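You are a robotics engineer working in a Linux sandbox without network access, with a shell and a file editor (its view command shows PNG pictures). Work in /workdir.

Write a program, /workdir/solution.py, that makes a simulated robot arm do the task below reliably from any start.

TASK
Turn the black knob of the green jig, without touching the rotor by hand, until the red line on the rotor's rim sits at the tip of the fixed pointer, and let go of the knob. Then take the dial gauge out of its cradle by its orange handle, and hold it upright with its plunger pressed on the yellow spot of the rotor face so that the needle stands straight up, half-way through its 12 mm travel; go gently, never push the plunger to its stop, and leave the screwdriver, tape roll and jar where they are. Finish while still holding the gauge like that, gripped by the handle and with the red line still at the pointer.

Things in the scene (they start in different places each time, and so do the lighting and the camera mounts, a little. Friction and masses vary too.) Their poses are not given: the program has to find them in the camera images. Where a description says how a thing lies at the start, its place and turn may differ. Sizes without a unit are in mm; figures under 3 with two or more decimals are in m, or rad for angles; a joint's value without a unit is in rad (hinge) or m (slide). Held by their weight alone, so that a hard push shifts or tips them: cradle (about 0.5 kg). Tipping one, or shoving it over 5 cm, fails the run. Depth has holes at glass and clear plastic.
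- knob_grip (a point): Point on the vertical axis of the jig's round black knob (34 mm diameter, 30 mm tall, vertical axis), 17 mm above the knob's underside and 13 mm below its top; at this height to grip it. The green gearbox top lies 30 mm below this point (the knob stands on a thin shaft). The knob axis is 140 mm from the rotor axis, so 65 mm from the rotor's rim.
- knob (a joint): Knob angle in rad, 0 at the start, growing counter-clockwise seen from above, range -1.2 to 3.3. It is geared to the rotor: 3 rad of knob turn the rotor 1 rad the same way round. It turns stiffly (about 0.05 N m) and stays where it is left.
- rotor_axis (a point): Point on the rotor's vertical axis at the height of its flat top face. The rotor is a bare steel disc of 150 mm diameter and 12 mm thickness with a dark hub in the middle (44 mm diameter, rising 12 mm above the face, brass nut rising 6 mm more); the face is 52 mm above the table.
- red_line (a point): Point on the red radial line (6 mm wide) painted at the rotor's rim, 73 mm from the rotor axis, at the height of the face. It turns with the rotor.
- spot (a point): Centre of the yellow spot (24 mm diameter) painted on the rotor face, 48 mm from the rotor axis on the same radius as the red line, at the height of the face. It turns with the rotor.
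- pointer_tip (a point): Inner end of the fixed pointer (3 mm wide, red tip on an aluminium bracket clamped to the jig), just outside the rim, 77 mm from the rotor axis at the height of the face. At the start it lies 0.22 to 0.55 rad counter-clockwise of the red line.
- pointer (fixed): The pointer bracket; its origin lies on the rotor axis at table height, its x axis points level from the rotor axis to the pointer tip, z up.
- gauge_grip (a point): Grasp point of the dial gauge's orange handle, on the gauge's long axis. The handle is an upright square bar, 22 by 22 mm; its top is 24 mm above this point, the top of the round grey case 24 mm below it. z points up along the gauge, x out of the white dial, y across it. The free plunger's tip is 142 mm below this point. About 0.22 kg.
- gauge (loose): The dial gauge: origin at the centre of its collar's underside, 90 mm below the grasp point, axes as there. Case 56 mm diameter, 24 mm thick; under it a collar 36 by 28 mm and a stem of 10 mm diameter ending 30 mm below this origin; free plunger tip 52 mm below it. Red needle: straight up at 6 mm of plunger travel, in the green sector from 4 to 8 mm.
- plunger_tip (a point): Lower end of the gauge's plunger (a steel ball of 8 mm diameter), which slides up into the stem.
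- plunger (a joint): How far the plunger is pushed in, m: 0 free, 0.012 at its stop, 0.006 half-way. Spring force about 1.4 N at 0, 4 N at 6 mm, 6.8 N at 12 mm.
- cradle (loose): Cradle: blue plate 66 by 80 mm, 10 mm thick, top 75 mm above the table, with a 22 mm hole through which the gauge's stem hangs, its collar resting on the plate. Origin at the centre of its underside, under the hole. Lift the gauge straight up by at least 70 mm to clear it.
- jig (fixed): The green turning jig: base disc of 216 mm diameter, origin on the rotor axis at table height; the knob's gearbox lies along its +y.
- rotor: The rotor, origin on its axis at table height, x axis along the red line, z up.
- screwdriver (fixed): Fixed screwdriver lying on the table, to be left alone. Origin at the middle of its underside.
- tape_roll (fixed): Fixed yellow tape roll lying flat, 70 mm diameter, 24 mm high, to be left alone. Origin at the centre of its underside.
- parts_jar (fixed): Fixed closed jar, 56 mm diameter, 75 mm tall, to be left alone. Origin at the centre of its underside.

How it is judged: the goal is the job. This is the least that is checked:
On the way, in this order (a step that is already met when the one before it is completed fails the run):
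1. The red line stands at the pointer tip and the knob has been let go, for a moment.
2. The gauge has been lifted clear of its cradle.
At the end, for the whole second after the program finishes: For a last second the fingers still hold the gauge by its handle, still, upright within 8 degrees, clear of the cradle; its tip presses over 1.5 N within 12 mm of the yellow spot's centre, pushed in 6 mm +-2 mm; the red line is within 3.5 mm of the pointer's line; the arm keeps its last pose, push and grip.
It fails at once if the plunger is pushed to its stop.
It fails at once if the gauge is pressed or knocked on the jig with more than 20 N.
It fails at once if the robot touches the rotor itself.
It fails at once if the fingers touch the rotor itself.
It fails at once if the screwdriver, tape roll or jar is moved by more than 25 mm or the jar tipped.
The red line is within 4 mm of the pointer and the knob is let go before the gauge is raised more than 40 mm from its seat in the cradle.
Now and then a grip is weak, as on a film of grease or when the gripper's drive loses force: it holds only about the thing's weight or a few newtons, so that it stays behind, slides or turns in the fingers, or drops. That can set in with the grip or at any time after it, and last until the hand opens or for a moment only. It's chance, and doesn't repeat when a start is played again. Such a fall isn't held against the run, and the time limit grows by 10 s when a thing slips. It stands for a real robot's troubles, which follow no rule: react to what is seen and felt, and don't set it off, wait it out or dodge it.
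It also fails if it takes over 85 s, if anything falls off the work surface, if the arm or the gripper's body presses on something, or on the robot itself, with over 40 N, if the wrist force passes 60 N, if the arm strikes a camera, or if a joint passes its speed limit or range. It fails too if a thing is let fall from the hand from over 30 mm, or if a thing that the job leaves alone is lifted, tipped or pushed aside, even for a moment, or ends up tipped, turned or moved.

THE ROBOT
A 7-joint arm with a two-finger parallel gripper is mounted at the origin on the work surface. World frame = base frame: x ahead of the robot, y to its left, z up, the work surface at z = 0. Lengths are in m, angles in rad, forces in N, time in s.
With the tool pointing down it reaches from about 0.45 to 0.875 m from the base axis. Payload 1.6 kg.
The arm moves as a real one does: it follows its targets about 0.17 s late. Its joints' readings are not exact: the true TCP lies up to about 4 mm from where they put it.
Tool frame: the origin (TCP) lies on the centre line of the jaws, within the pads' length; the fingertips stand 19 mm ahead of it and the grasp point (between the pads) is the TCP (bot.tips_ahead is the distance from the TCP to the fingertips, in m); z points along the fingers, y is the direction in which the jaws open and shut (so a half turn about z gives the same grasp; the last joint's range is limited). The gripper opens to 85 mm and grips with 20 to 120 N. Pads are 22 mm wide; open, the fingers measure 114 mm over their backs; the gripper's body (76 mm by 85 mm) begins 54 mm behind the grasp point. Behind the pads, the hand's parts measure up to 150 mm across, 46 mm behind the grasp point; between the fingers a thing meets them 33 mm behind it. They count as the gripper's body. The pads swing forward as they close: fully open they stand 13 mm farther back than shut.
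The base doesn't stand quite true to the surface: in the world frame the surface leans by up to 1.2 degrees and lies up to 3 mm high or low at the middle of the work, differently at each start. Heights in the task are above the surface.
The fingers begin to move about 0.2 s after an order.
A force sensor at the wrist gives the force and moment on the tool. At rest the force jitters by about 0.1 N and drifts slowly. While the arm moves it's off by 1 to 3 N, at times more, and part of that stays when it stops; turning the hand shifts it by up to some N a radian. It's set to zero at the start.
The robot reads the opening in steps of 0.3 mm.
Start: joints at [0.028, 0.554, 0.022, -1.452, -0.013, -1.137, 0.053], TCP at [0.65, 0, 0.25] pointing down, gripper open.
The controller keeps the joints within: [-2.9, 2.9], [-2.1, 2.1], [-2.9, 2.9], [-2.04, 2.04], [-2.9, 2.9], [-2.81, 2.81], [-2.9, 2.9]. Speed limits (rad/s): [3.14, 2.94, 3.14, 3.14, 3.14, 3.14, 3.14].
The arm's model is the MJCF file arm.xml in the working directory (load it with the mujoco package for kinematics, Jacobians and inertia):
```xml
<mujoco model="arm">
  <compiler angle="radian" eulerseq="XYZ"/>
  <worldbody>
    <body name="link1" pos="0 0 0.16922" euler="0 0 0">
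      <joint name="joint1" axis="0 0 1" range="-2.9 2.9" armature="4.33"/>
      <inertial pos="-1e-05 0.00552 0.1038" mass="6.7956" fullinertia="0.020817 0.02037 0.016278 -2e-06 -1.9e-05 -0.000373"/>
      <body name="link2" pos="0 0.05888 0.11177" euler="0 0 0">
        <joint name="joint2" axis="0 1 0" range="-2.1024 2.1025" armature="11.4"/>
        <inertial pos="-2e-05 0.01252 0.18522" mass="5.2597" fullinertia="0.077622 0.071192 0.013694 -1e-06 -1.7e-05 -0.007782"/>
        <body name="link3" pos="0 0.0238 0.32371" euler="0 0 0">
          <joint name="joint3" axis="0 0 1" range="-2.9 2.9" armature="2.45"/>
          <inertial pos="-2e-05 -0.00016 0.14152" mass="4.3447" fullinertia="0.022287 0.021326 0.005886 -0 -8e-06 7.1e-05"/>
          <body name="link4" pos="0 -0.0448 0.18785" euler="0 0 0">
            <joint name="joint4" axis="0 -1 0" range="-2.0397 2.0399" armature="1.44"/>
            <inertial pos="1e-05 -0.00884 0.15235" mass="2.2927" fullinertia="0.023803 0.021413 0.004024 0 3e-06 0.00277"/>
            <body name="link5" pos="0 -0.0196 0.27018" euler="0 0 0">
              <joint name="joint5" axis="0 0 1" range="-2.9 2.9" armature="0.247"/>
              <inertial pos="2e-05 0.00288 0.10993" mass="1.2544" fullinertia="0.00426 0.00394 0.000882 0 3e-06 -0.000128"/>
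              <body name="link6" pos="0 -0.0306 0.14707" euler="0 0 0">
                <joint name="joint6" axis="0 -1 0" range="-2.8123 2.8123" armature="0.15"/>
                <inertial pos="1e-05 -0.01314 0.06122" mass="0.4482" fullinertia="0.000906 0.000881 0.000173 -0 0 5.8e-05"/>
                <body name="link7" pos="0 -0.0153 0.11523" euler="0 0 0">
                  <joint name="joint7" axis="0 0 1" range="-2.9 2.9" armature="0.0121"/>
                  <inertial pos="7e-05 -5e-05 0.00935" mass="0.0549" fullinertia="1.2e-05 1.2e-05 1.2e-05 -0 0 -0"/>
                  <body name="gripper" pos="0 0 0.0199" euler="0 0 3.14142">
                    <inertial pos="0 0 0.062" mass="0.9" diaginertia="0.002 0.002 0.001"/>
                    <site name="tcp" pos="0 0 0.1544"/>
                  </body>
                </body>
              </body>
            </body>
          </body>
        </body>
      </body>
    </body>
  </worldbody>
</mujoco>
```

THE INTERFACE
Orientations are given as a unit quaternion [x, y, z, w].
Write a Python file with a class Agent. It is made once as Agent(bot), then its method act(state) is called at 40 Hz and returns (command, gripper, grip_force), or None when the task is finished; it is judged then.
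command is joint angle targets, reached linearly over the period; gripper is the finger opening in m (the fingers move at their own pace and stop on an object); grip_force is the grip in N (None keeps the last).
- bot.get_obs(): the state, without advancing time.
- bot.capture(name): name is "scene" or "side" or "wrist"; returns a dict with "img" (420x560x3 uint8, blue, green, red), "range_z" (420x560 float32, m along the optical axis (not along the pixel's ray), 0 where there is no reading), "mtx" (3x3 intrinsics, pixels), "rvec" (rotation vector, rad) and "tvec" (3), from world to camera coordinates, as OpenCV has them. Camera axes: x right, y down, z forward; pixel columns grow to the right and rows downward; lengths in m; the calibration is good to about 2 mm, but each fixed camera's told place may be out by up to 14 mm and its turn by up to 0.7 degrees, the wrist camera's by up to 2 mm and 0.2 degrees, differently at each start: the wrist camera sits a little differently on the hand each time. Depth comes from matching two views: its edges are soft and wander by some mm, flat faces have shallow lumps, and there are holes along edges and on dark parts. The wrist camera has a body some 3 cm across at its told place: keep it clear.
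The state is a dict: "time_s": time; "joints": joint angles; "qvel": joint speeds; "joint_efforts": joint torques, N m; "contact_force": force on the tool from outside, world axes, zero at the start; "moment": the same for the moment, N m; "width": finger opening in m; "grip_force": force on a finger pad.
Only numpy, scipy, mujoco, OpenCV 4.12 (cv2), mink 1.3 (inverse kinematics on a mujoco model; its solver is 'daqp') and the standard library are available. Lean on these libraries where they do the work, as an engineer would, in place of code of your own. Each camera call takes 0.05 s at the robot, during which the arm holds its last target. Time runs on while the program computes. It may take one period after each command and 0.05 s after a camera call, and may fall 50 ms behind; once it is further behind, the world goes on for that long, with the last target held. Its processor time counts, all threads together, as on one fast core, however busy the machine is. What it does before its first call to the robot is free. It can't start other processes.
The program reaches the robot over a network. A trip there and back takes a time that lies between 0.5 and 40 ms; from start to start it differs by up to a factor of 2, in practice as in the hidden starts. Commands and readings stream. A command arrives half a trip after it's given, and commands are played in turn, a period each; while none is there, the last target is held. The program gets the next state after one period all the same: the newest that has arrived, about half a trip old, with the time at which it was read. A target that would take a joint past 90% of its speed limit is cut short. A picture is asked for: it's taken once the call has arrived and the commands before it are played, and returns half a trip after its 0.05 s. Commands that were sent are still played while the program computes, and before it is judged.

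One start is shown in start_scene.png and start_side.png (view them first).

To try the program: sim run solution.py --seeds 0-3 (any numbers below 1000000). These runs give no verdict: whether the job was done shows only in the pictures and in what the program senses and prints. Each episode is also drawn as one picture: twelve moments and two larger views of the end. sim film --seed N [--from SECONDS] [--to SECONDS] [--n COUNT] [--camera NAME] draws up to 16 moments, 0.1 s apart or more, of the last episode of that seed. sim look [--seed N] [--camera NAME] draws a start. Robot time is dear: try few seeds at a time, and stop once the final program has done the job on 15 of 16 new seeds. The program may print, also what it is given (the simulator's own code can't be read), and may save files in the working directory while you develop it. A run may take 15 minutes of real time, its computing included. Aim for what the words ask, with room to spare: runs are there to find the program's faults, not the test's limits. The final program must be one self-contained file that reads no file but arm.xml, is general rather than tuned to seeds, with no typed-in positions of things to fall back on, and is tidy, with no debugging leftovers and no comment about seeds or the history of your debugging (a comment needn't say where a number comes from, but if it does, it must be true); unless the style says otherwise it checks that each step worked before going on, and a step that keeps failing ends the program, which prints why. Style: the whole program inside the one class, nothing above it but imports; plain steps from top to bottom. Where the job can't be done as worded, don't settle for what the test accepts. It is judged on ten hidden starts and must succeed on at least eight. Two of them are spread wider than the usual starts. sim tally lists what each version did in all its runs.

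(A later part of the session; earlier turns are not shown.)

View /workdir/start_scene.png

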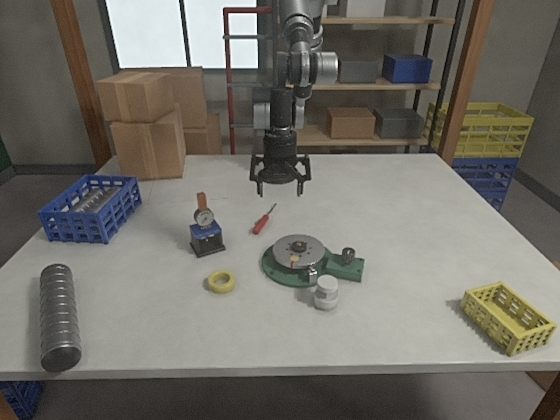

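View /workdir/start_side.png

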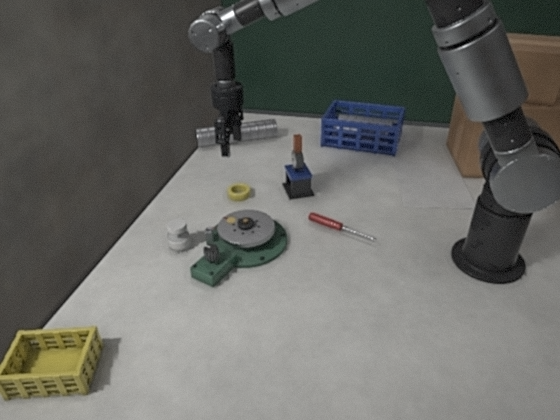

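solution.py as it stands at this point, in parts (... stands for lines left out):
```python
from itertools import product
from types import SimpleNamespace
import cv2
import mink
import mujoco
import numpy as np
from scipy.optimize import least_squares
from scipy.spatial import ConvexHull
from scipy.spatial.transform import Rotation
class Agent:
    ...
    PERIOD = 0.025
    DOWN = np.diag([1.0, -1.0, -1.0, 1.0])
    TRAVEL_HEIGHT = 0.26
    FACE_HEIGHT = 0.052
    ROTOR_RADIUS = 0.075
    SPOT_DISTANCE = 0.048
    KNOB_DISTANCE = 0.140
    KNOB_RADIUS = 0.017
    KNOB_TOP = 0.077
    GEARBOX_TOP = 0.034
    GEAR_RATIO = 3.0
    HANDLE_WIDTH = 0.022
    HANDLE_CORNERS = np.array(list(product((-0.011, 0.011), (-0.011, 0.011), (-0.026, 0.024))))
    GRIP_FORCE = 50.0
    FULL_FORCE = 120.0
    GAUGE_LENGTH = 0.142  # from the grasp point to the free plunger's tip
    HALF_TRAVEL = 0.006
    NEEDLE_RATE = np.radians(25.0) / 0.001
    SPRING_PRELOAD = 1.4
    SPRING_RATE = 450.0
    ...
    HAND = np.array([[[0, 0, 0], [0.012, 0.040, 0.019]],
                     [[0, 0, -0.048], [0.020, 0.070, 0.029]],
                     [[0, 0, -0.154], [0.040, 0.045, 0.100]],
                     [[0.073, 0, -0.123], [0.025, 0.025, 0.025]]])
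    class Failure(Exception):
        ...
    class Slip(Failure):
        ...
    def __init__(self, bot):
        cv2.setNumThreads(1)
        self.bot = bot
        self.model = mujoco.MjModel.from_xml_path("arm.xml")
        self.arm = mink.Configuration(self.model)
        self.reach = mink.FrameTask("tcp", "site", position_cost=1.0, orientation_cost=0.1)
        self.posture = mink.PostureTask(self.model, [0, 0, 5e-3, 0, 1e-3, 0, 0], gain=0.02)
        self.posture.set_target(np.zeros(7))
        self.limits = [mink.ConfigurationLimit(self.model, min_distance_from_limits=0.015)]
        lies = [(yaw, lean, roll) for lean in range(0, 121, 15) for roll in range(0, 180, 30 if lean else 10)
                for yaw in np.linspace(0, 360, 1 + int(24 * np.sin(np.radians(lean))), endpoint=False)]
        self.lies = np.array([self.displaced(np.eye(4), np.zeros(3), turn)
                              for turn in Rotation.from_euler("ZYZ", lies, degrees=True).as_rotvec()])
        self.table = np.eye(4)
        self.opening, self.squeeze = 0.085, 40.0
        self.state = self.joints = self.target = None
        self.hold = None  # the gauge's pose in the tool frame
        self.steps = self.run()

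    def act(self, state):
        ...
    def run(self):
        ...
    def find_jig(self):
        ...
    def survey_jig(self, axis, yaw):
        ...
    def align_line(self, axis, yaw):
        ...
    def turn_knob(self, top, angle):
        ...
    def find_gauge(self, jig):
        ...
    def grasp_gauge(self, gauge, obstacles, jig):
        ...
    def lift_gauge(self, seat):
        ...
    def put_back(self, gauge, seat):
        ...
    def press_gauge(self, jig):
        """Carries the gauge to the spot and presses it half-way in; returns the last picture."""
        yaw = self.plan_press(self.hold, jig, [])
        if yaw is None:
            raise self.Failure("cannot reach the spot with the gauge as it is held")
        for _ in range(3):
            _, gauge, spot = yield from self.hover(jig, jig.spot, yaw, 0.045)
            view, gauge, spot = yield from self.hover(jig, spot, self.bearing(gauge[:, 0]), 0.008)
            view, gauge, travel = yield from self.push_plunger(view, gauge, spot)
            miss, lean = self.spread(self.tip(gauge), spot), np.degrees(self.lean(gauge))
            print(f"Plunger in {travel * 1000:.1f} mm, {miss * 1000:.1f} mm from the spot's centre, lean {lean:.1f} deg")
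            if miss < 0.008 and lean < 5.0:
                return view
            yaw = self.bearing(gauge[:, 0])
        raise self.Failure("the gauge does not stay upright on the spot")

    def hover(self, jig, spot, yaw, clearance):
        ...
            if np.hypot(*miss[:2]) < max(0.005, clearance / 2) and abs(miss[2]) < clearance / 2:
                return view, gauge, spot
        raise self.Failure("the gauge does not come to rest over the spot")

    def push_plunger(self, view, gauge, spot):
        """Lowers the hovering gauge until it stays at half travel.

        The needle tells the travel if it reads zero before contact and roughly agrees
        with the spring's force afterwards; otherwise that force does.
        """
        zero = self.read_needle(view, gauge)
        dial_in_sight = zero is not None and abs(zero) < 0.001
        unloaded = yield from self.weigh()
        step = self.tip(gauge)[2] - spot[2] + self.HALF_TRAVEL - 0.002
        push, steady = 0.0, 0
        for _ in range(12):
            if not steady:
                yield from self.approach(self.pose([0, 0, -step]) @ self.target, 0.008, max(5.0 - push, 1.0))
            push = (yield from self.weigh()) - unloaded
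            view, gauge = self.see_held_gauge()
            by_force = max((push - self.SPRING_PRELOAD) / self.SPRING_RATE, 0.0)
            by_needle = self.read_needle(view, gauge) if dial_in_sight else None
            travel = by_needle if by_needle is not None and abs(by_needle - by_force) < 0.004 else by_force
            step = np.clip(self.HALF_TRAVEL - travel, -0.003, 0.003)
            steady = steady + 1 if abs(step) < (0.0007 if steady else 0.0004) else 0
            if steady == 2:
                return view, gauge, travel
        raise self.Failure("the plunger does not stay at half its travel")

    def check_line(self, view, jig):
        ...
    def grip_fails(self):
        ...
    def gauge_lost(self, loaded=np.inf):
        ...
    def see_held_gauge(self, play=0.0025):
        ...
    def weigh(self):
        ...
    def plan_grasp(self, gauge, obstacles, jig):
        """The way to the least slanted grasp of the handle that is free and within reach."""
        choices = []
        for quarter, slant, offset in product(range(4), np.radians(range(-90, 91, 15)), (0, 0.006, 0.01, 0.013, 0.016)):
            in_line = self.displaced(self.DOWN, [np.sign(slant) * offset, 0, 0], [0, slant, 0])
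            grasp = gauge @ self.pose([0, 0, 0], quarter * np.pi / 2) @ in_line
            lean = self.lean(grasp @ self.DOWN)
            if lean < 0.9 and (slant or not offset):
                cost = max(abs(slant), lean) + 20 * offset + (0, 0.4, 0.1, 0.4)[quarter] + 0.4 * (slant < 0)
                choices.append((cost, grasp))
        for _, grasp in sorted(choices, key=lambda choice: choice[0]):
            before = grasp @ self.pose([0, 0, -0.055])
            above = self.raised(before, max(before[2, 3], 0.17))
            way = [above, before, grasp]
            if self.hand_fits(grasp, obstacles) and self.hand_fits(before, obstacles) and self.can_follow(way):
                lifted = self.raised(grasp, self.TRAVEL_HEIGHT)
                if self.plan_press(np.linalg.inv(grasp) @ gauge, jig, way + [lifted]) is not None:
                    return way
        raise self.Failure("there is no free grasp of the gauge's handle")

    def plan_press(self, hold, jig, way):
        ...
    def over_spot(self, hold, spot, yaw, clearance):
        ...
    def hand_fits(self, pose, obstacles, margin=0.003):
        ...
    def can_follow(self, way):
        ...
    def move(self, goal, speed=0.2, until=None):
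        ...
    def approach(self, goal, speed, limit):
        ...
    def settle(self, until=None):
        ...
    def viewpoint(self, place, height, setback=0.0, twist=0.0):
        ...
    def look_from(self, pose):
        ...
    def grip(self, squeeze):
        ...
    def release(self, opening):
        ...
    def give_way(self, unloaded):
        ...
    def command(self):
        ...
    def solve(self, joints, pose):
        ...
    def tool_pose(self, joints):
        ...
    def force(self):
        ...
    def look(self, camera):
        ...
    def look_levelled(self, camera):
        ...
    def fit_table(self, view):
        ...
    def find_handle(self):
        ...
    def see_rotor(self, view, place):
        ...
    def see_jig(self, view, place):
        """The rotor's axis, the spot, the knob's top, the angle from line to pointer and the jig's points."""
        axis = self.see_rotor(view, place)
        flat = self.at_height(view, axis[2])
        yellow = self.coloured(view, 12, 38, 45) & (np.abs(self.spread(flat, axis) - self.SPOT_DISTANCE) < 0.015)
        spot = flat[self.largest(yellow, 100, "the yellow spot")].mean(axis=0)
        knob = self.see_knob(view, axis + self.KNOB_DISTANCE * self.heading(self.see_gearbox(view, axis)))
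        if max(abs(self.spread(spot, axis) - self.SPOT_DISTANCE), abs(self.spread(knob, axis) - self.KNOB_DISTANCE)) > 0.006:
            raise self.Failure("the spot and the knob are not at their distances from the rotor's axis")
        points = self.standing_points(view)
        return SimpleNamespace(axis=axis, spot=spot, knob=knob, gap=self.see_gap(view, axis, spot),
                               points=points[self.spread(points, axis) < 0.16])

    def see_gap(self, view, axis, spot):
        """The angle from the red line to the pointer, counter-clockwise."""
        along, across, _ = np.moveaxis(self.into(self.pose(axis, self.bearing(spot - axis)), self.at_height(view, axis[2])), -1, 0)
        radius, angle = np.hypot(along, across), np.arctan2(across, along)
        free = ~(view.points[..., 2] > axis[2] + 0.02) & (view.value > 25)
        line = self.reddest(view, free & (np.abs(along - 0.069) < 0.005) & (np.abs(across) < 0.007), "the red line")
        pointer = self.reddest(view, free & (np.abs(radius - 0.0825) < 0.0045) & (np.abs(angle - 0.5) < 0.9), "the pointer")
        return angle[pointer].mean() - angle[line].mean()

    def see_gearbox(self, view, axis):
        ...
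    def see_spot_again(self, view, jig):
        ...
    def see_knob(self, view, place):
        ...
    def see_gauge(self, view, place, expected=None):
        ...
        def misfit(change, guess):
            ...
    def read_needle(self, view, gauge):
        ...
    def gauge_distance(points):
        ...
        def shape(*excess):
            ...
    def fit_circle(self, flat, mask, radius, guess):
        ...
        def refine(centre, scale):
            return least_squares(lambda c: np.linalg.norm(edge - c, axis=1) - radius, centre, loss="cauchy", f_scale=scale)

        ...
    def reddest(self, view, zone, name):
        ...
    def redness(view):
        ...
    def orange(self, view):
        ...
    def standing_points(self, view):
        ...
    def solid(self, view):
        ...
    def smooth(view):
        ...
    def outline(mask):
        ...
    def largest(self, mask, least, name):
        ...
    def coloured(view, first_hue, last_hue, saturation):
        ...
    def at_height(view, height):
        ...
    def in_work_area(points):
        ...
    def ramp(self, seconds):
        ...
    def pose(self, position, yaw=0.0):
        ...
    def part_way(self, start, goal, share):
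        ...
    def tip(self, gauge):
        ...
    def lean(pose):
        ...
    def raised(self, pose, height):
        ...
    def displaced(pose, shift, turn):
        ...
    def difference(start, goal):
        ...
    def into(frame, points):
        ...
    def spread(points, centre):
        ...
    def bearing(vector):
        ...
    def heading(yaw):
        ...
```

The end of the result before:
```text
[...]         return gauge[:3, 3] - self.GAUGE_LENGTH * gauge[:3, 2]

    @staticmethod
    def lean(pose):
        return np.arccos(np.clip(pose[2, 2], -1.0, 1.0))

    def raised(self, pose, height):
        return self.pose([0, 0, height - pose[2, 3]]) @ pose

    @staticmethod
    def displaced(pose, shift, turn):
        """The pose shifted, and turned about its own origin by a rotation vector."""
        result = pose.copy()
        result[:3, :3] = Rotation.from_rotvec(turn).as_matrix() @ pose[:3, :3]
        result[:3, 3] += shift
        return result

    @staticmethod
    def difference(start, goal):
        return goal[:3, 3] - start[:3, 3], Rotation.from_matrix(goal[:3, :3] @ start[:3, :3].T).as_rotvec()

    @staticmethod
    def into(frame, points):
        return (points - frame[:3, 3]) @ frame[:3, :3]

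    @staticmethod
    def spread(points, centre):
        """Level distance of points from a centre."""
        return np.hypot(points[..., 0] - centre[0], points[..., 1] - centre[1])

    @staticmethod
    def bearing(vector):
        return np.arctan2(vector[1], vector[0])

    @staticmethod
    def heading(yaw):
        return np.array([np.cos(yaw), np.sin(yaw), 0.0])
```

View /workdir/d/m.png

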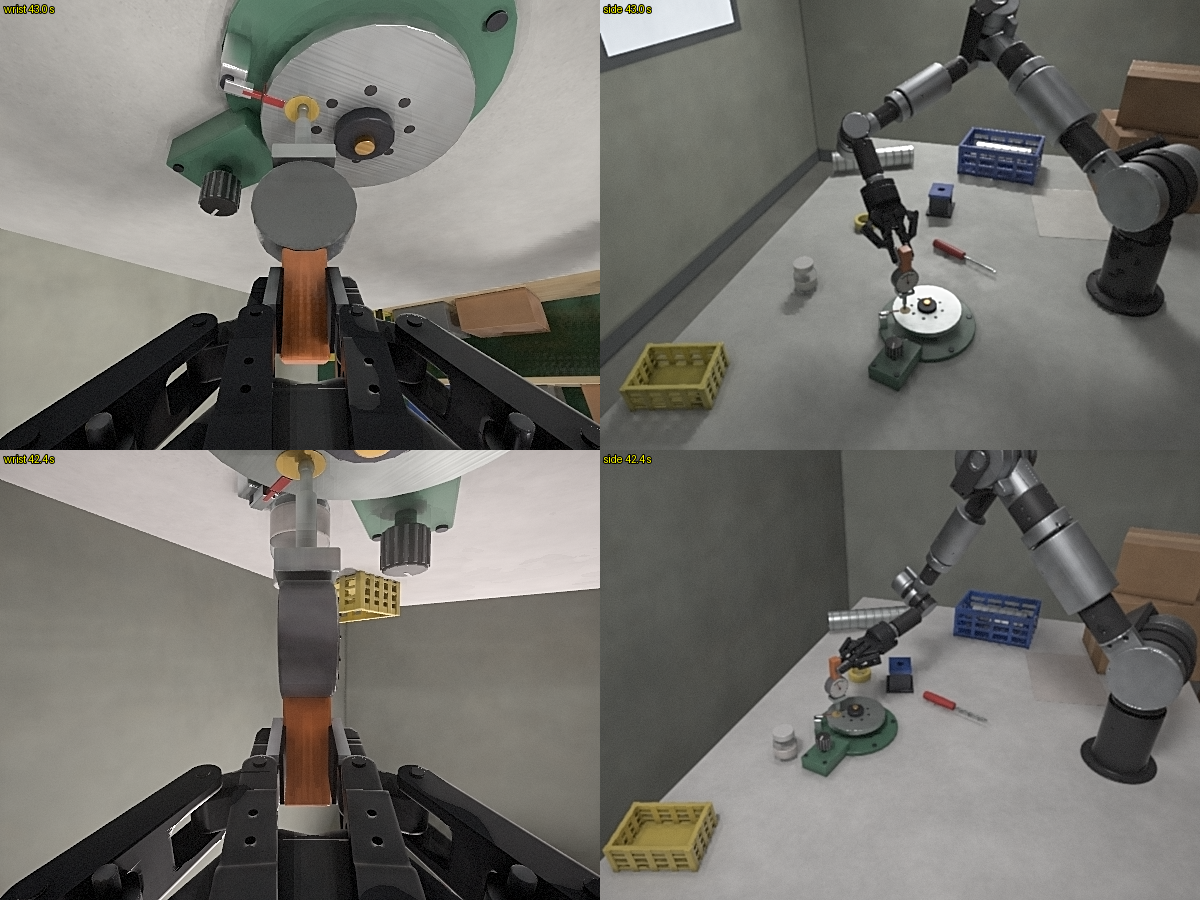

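```bash
cd /workdir; python - <<'E'
s=open('solution.py').read()
def rep(a,b):
    global s
    assert s.count(a)==1,a
    s=s.replace(a,b)
rep("push, steady = 0.0, 0","limit, steady = 4.2, 0")
rep("0.008, max(5.0 - push, 1.0))","0.008, limit)")
rep('''            by_needle = self.read_needle(view, gauge) if dial_in_sight else None
            travel = by_needle if by_needle is not None and abs(by_needle - by_force) < 0.004 else by_force
            step = np.clip(self.HALF_TRAVEL - travel, -0.003, 0.003)
''','''            by_height = spot[2] - self.tip(gauge)[2]
            travel = self.read_needle(view, gauge) if dial_in_sight else None
            if travel is None or min(abs(travel - by_force), abs(travel - by_height)) > 0.002:
                travel = by_force
            step, limit = np.clip(self.HALF_TRAVEL - travel, -0.003, 0.003), max(5.0 - push, 1.0)
''')
rep('''before contact and roughly agrees
        with the spring's force afterwards; otherwise that force does.''','''before contact and then roughly agrees
        with the gauge's height or the spring's force; otherwise that force does.''')
rep('''        if max(abs(self.spread(spot, axis) - self.SPOT_DISTANCE), abs(self.spread(knob, axis) - self.KNOB_DISTANCE)) > 0.006:
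''','''        distances = self.spread(np.array([spot, knob]), axis)
        if np.abs(distances - [self.SPOT_DISTANCE, self.KNOB_DISTANCE]).max() > 0.006:
''')
rep('''        along, across, _ = np.moveaxis(self.into(self.pose(axis, self.bearing(spot - axis)), self''','''        rotor = self.pose(axis, self.bearing(spot - axis))
        along, across, _ = np.moveaxis(self.into(rotor, self''')
rep('''        for quarter, slant, offset in product(range(4), np.radians(range(-90, 91, 15)), (0, 0.006, 0.01, 0.013, 0.016)):''','''        slants, offsets = np.radians(range(-90, 91, 15)), (0, 0.006, 0.01, 0.013, 0.016)
        for quarter, slant, offset in product(range(4), slants, offsets):''')
rep('''radius, centre, loss="cauchy"''','''radius, centre,
                                 loss="cauchy"''')
rep("mm from the spot's centre, lean","mm off the spot, lean")
rep('''        lies = [(yaw''','''        # The orientations a gauge may be found in, standing or fallen.
        lies = [(yaw''')
open('solution.py','w').write(s)
E
awk 'length>121' solution.py; sim run solution.py --seeds 100-107
cat > ends.py <<'E'
import cv2,numpy as np,glob,sys
a=int(sys.argv[1]);z=[]
for s in range(a,a+8):
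    f=max(glob.glob(f'pics/film_*_{s}.png'),key=lambda f:int(f.split('_')[1]));i=cv2.imread(f)[675:]
    z.append(np.vstack([cv2.resize(i[140:300,200:410],(420,320),interpolation=cv2.INTER_CUBIC),i[100:380,680:1100]]))
cv2.imwrite('d/m.png',np.vstack([np.hstack(z[:4]),np.hstack(z[4:])]))
E
python ends.py 100
```

View /workdir/d/m.png

```text
        pointer = self.reddest(view, free & (np.abs(radius - 0.0825) < 0.0045) & (np.abs(angle - 0.5) < 0.9), "the pointer")
            guesses = np.array([self.displaced(expected, np.zeros(3), swivel * view.tool[:3, 1]) @ self.pose([0, 0, -slide])
seed 100: ran (30.81 s, 0.78 s of it while the program computed)
  peaks (forces smoothed over 0.04 s; joint_speed as a share of its limit): {'wrist_N': 16.88, 'joint_speed': 0.51}
  printed:
    The red line is 68.3 mm from the pointer
    The red line is 0.8 mm from the pointer
    Plunger in 5.8 mm, 0.6 mm off the spot, lean 0.2 deg
    Done; the red line is 0.9 mm from the pointer
seed 101: ran (27.4 s, 0.78 s of it while the program computed)
  peaks (forces smoothed over 0.04 s; joint_speed as a share of its limit): {'wrist_N': 13.84, 'joint_speed': 0.58}
  printed:
    The red line is 55.2 mm from the pointer
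    The red line is 0.4 mm from the pointer
    Plunger in 5.8 mm, 0.6 mm off the spot, lean 0.2 deg
    Done; the red line is 0.4 mm from the pointer
seed 102: ran (28.47 s, 0.83 s of it while the program computed)
  peaks (forces smoothed over 0.04 s; joint_speed as a share of its limit): {'wrist_N': 13.64, 'joint_speed': 0.56}
  printed:
    The red line is 60.4 mm from the pointer
    The red line is 0.1 mm from the pointer
    Plunger in 5.8 mm, 0.4 mm off the spot, lean 0.2 deg
    Done; the red line is 0.1 mm from the pointer
seed 103: ran (28.11 s, 0.82 s of it while the program computed)
  peaks (forces smoothed over 0.04 s; joint_speed as a share of its limit): {'wrist_N': 10.03, 'joint_speed': 0.58}
  printed:
    The red line is 62.4 mm from the pointer
    The red line is 0.5 mm from the pointer
    Plunger in 5.8 mm, 0.7 mm off the spot, lean 0.1 deg
    Done; the red line is 0.7 mm from the pointer
seed 104: ran (28.67 s, 0.84 s of it while the program computed)
  peaks (forces smoothed over 0.04 s; joint_speed as a share of its limit): {'wrist_N': 16.4, 'joint_speed': 0.51}
  printed:
    The red line is 56.0 mm from the pointer
    The red line is 0.9 mm from the pointer
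    Plunger in 5.7 mm, 0.8 mm off the spot, lean 0.1 deg
    Done; the red line is 0.7 mm from the pointer
seed 105: ran (28.18 s, 0.83 s of it while the program computed)
  peaks (forces smoothed over 0.04 s; joint_speed as a share of its limit): {'wrist_N': 9.78, 'joint_speed': 0.57}
  printed:
    The red line is 59.1 mm from the pointer
    The red line is 1.0 mm from the pointer
    Plunger in 5.7 mm, 0.6 mm off the spot, lean 0.1 deg
    Done; the red line is 0.8 mm from the pointer
seed 106: ran (26.47 s, 0.86 s of it while the program computed)
  peaks (forces smoothed over 0.04 s; joint_speed as a share of its limit): {'wrist_N': 20.82, 'joint_speed': 0.53}
  printed:
    The red line is 50.8 mm from the pointer
    The red line is 0.5 mm from the pointer
    Plunger in 6.1 mm, 0.3 mm off the spot, lean 0.1 deg
    Done; the red line is 0.6 mm from the pointer
seed 107: ran (30.32 s, 0.84 s of it while the program computed)
  peaks (forces smoothed over 0.04 s; joint_speed as a share of its limit): {'wrist_N': 16.36, 'joint_speed': 0.59}
  printed:
    The red line is 70.3 mm from the pointer
    The red line is 0.7 mm from the pointer
    Plunger in 5.8 mm, 0.6 mm off the spot, lean 0.2 deg
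    Done; the red line is 0.6 mm from the pointer
seed 100 drawn, picture: /workdir/pics/film_26_100.png
seed 101 drawn, picture: /workdir/pics/film_26_101.png
seed 102 drawn, picture: /workdir/pics/film_26_102.png
seed 103 drawn, picture: /workdir/pics/film_26_103.png
seed 104 drawn, picture: /workdir/pics/film_26_104.png
seed 105 drawn, picture: /workdir/pics/film_26_105.png
seed 106 drawn, picture: /workdir/pics/film_26_106.png
seed 107 drawn, picture: /workdir/pics/film_26_107.png
8 run
```

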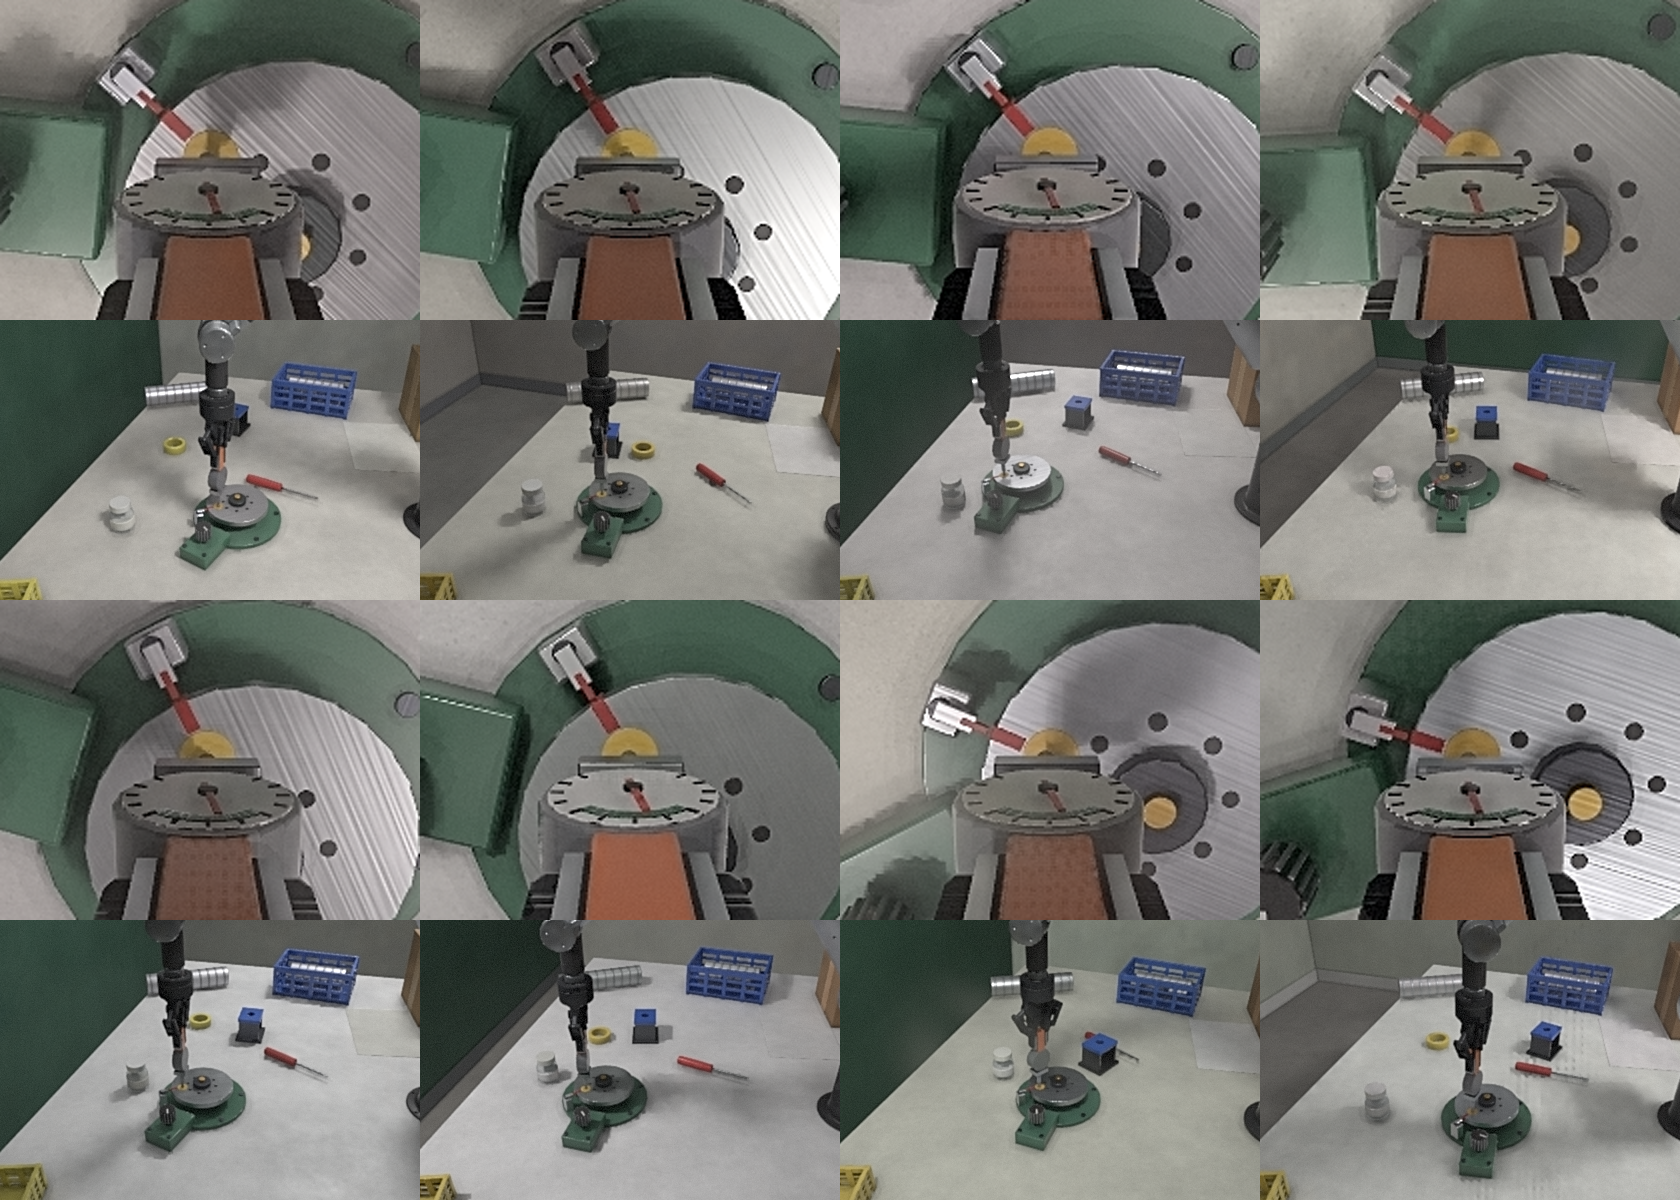

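```bash
cd /workdir; sim run solution.py --seeds 108-115 | grep -v drawn; python ends.py 108; sim tally
```

View /workdir/d/m.png

```text
seed 108: ran (31.73 s, 1.23 s of it while the program computed)
  peaks (forces smoothed over 0.04 s; joint_speed as a share of its limit): {'wrist_N': 16.23, 'joint_speed': 0.53}
  printed:
    The red line is 68.3 mm from the pointer
    The red line is 0.3 mm from the pointer
    Plunger in 5.7 mm, 0.6 mm off the spot, lean 0.2 deg
    Done; the red line is 0.3 mm from the pointer
seed 109: ran (30.87 s, 0.8 s of it while the program computed)
  peaks (forces smoothed over 0.04 s; joint_speed as a share of its limit): {'wrist_N': 10.92, 'joint_speed': 0.51}
  printed:
    The red line is 58.7 mm from the pointer
    The red line is 0.4 mm from the pointer
    Plunger in 5.8 mm, 0.8 mm off the spot, lean 0.0 deg
    Done; the red line is 0.2 mm from the pointer
seed 110: ran (28.97 s, 0.78 s of it while the program computed)
  peaks (forces smoothed over 0.04 s; joint_speed as a share of its limit): {'wrist_N': 16.08, 'joint_speed': 0.58}
  printed:
    The red line is 63.1 mm from the pointer
    The red line is 1.1 mm from the pointer
    Plunger in 5.7 mm, 0.4 mm off the spot, lean 0.2 deg
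    Done; the red line is 0.9 mm from the pointer
seed 111: ran (32.01 s, 0.92 s of it while the program computed)
  peaks (forces smoothed over 0.04 s; joint_speed as a share of its limit): {'wrist_N': 12.88, 'joint_speed': 0.6}
  printed:
    Looking again: cannot see the red line
    The red line is 69.8 mm from the pointer
    The red line is 0.6 mm from the pointer
    Plunger in 5.7 mm, 0.6 mm off the spot, lean 0.2 deg
    Done; the red line is 1.1 mm from the pointer
seed 112: ran (28.13 s, 0.85 s of it while the program computed)
  peaks (forces smoothed over 0.04 s; joint_speed as a share of its limit): {'wrist_N': 9.83, 'joint_speed': 0.51}
  printed:
    The red line is 52.8 mm from the pointer
    The red line is 0.2 mm from the pointer
    Plunger in 5.8 mm, 0.2 mm off the spot, lean 0.1 deg
    Done; the red line is 0.1 mm from the pointer
seed 113: ran (26.55 s, 0.93 s of it while the program computed)
  peaks (forces smoothed over 0.04 s; joint_speed as a share of its limit): {'wrist_N': 11.04, 'joint_speed': 0.59}
  printed:
    The red line is 50.5 mm from the pointer
    The red line is 0.3 mm from the pointer
    Plunger in 5.8 mm, 0.3 mm off the spot, lean 0.1 deg
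    Done; the red line is 0.5 mm from the pointer
seed 114: ran (30.25 s, 0.82 s of it while the program computed)
  peaks (forces smoothed over 0.04 s; joint_speed as a share of its limit): {'wrist_N': 16.8, 'joint_speed': 0.61}
  printed:
    The red line is 58.6 mm from the pointer
    The red line is 0.5 mm from the pointer
    Plunger in 5.7 mm, 0.6 mm off the spot, lean 0.1 deg
    Done; the red line is 0.3 mm from the pointer
seed 115: ran (27.25 s, 0.78 s of it while the program computed)
  peaks (forces smoothed over 0.04 s; joint_speed as a share of its limit): {'wrist_N': 14.04, 'joint_speed': 0.62}
  printed:
    The red line is 55.9 mm from the pointer
    The red line is 0.7 mm from the pointer
    Plunger in 5.7 mm, 0.7 mm off the spot, lean 0.1 deg
    Done; the red line is 0.9 mm from the pointer
8 run
version 1, probe.py: 1 runs, on seeds 0; peak wrist force 0 N, highest fall 0 mm
version 2, probe.py: 3 runs, on seeds 0-2; peak wrist force 1 N, highest fall 0 mm
version 3, dev.py: 3 runs, on seeds 0-2; peak wrist force 18 N, highest fall 0 mm
version 4, dev.py: 4 runs, on seeds 3-6; peak wrist force 18 N, highest fall 0 mm
version 5, devdrop.py: 2 runs, on seeds 7-8; peak wrist force 18 N, highest fall 98 mm
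version 6, devdrop.py: 3 runs, on seeds 9-11; peak wrist force 22 N, highest fall 164 mm
version 7, devdrop.py: 2 runs, on seeds 12-13; peak wrist force 14 N, highest fall 31 mm
version 8, solution.py as it stands: 16 runs, on seeds 100-115; peak wrist force 21 N, highest fall 0 mm
```

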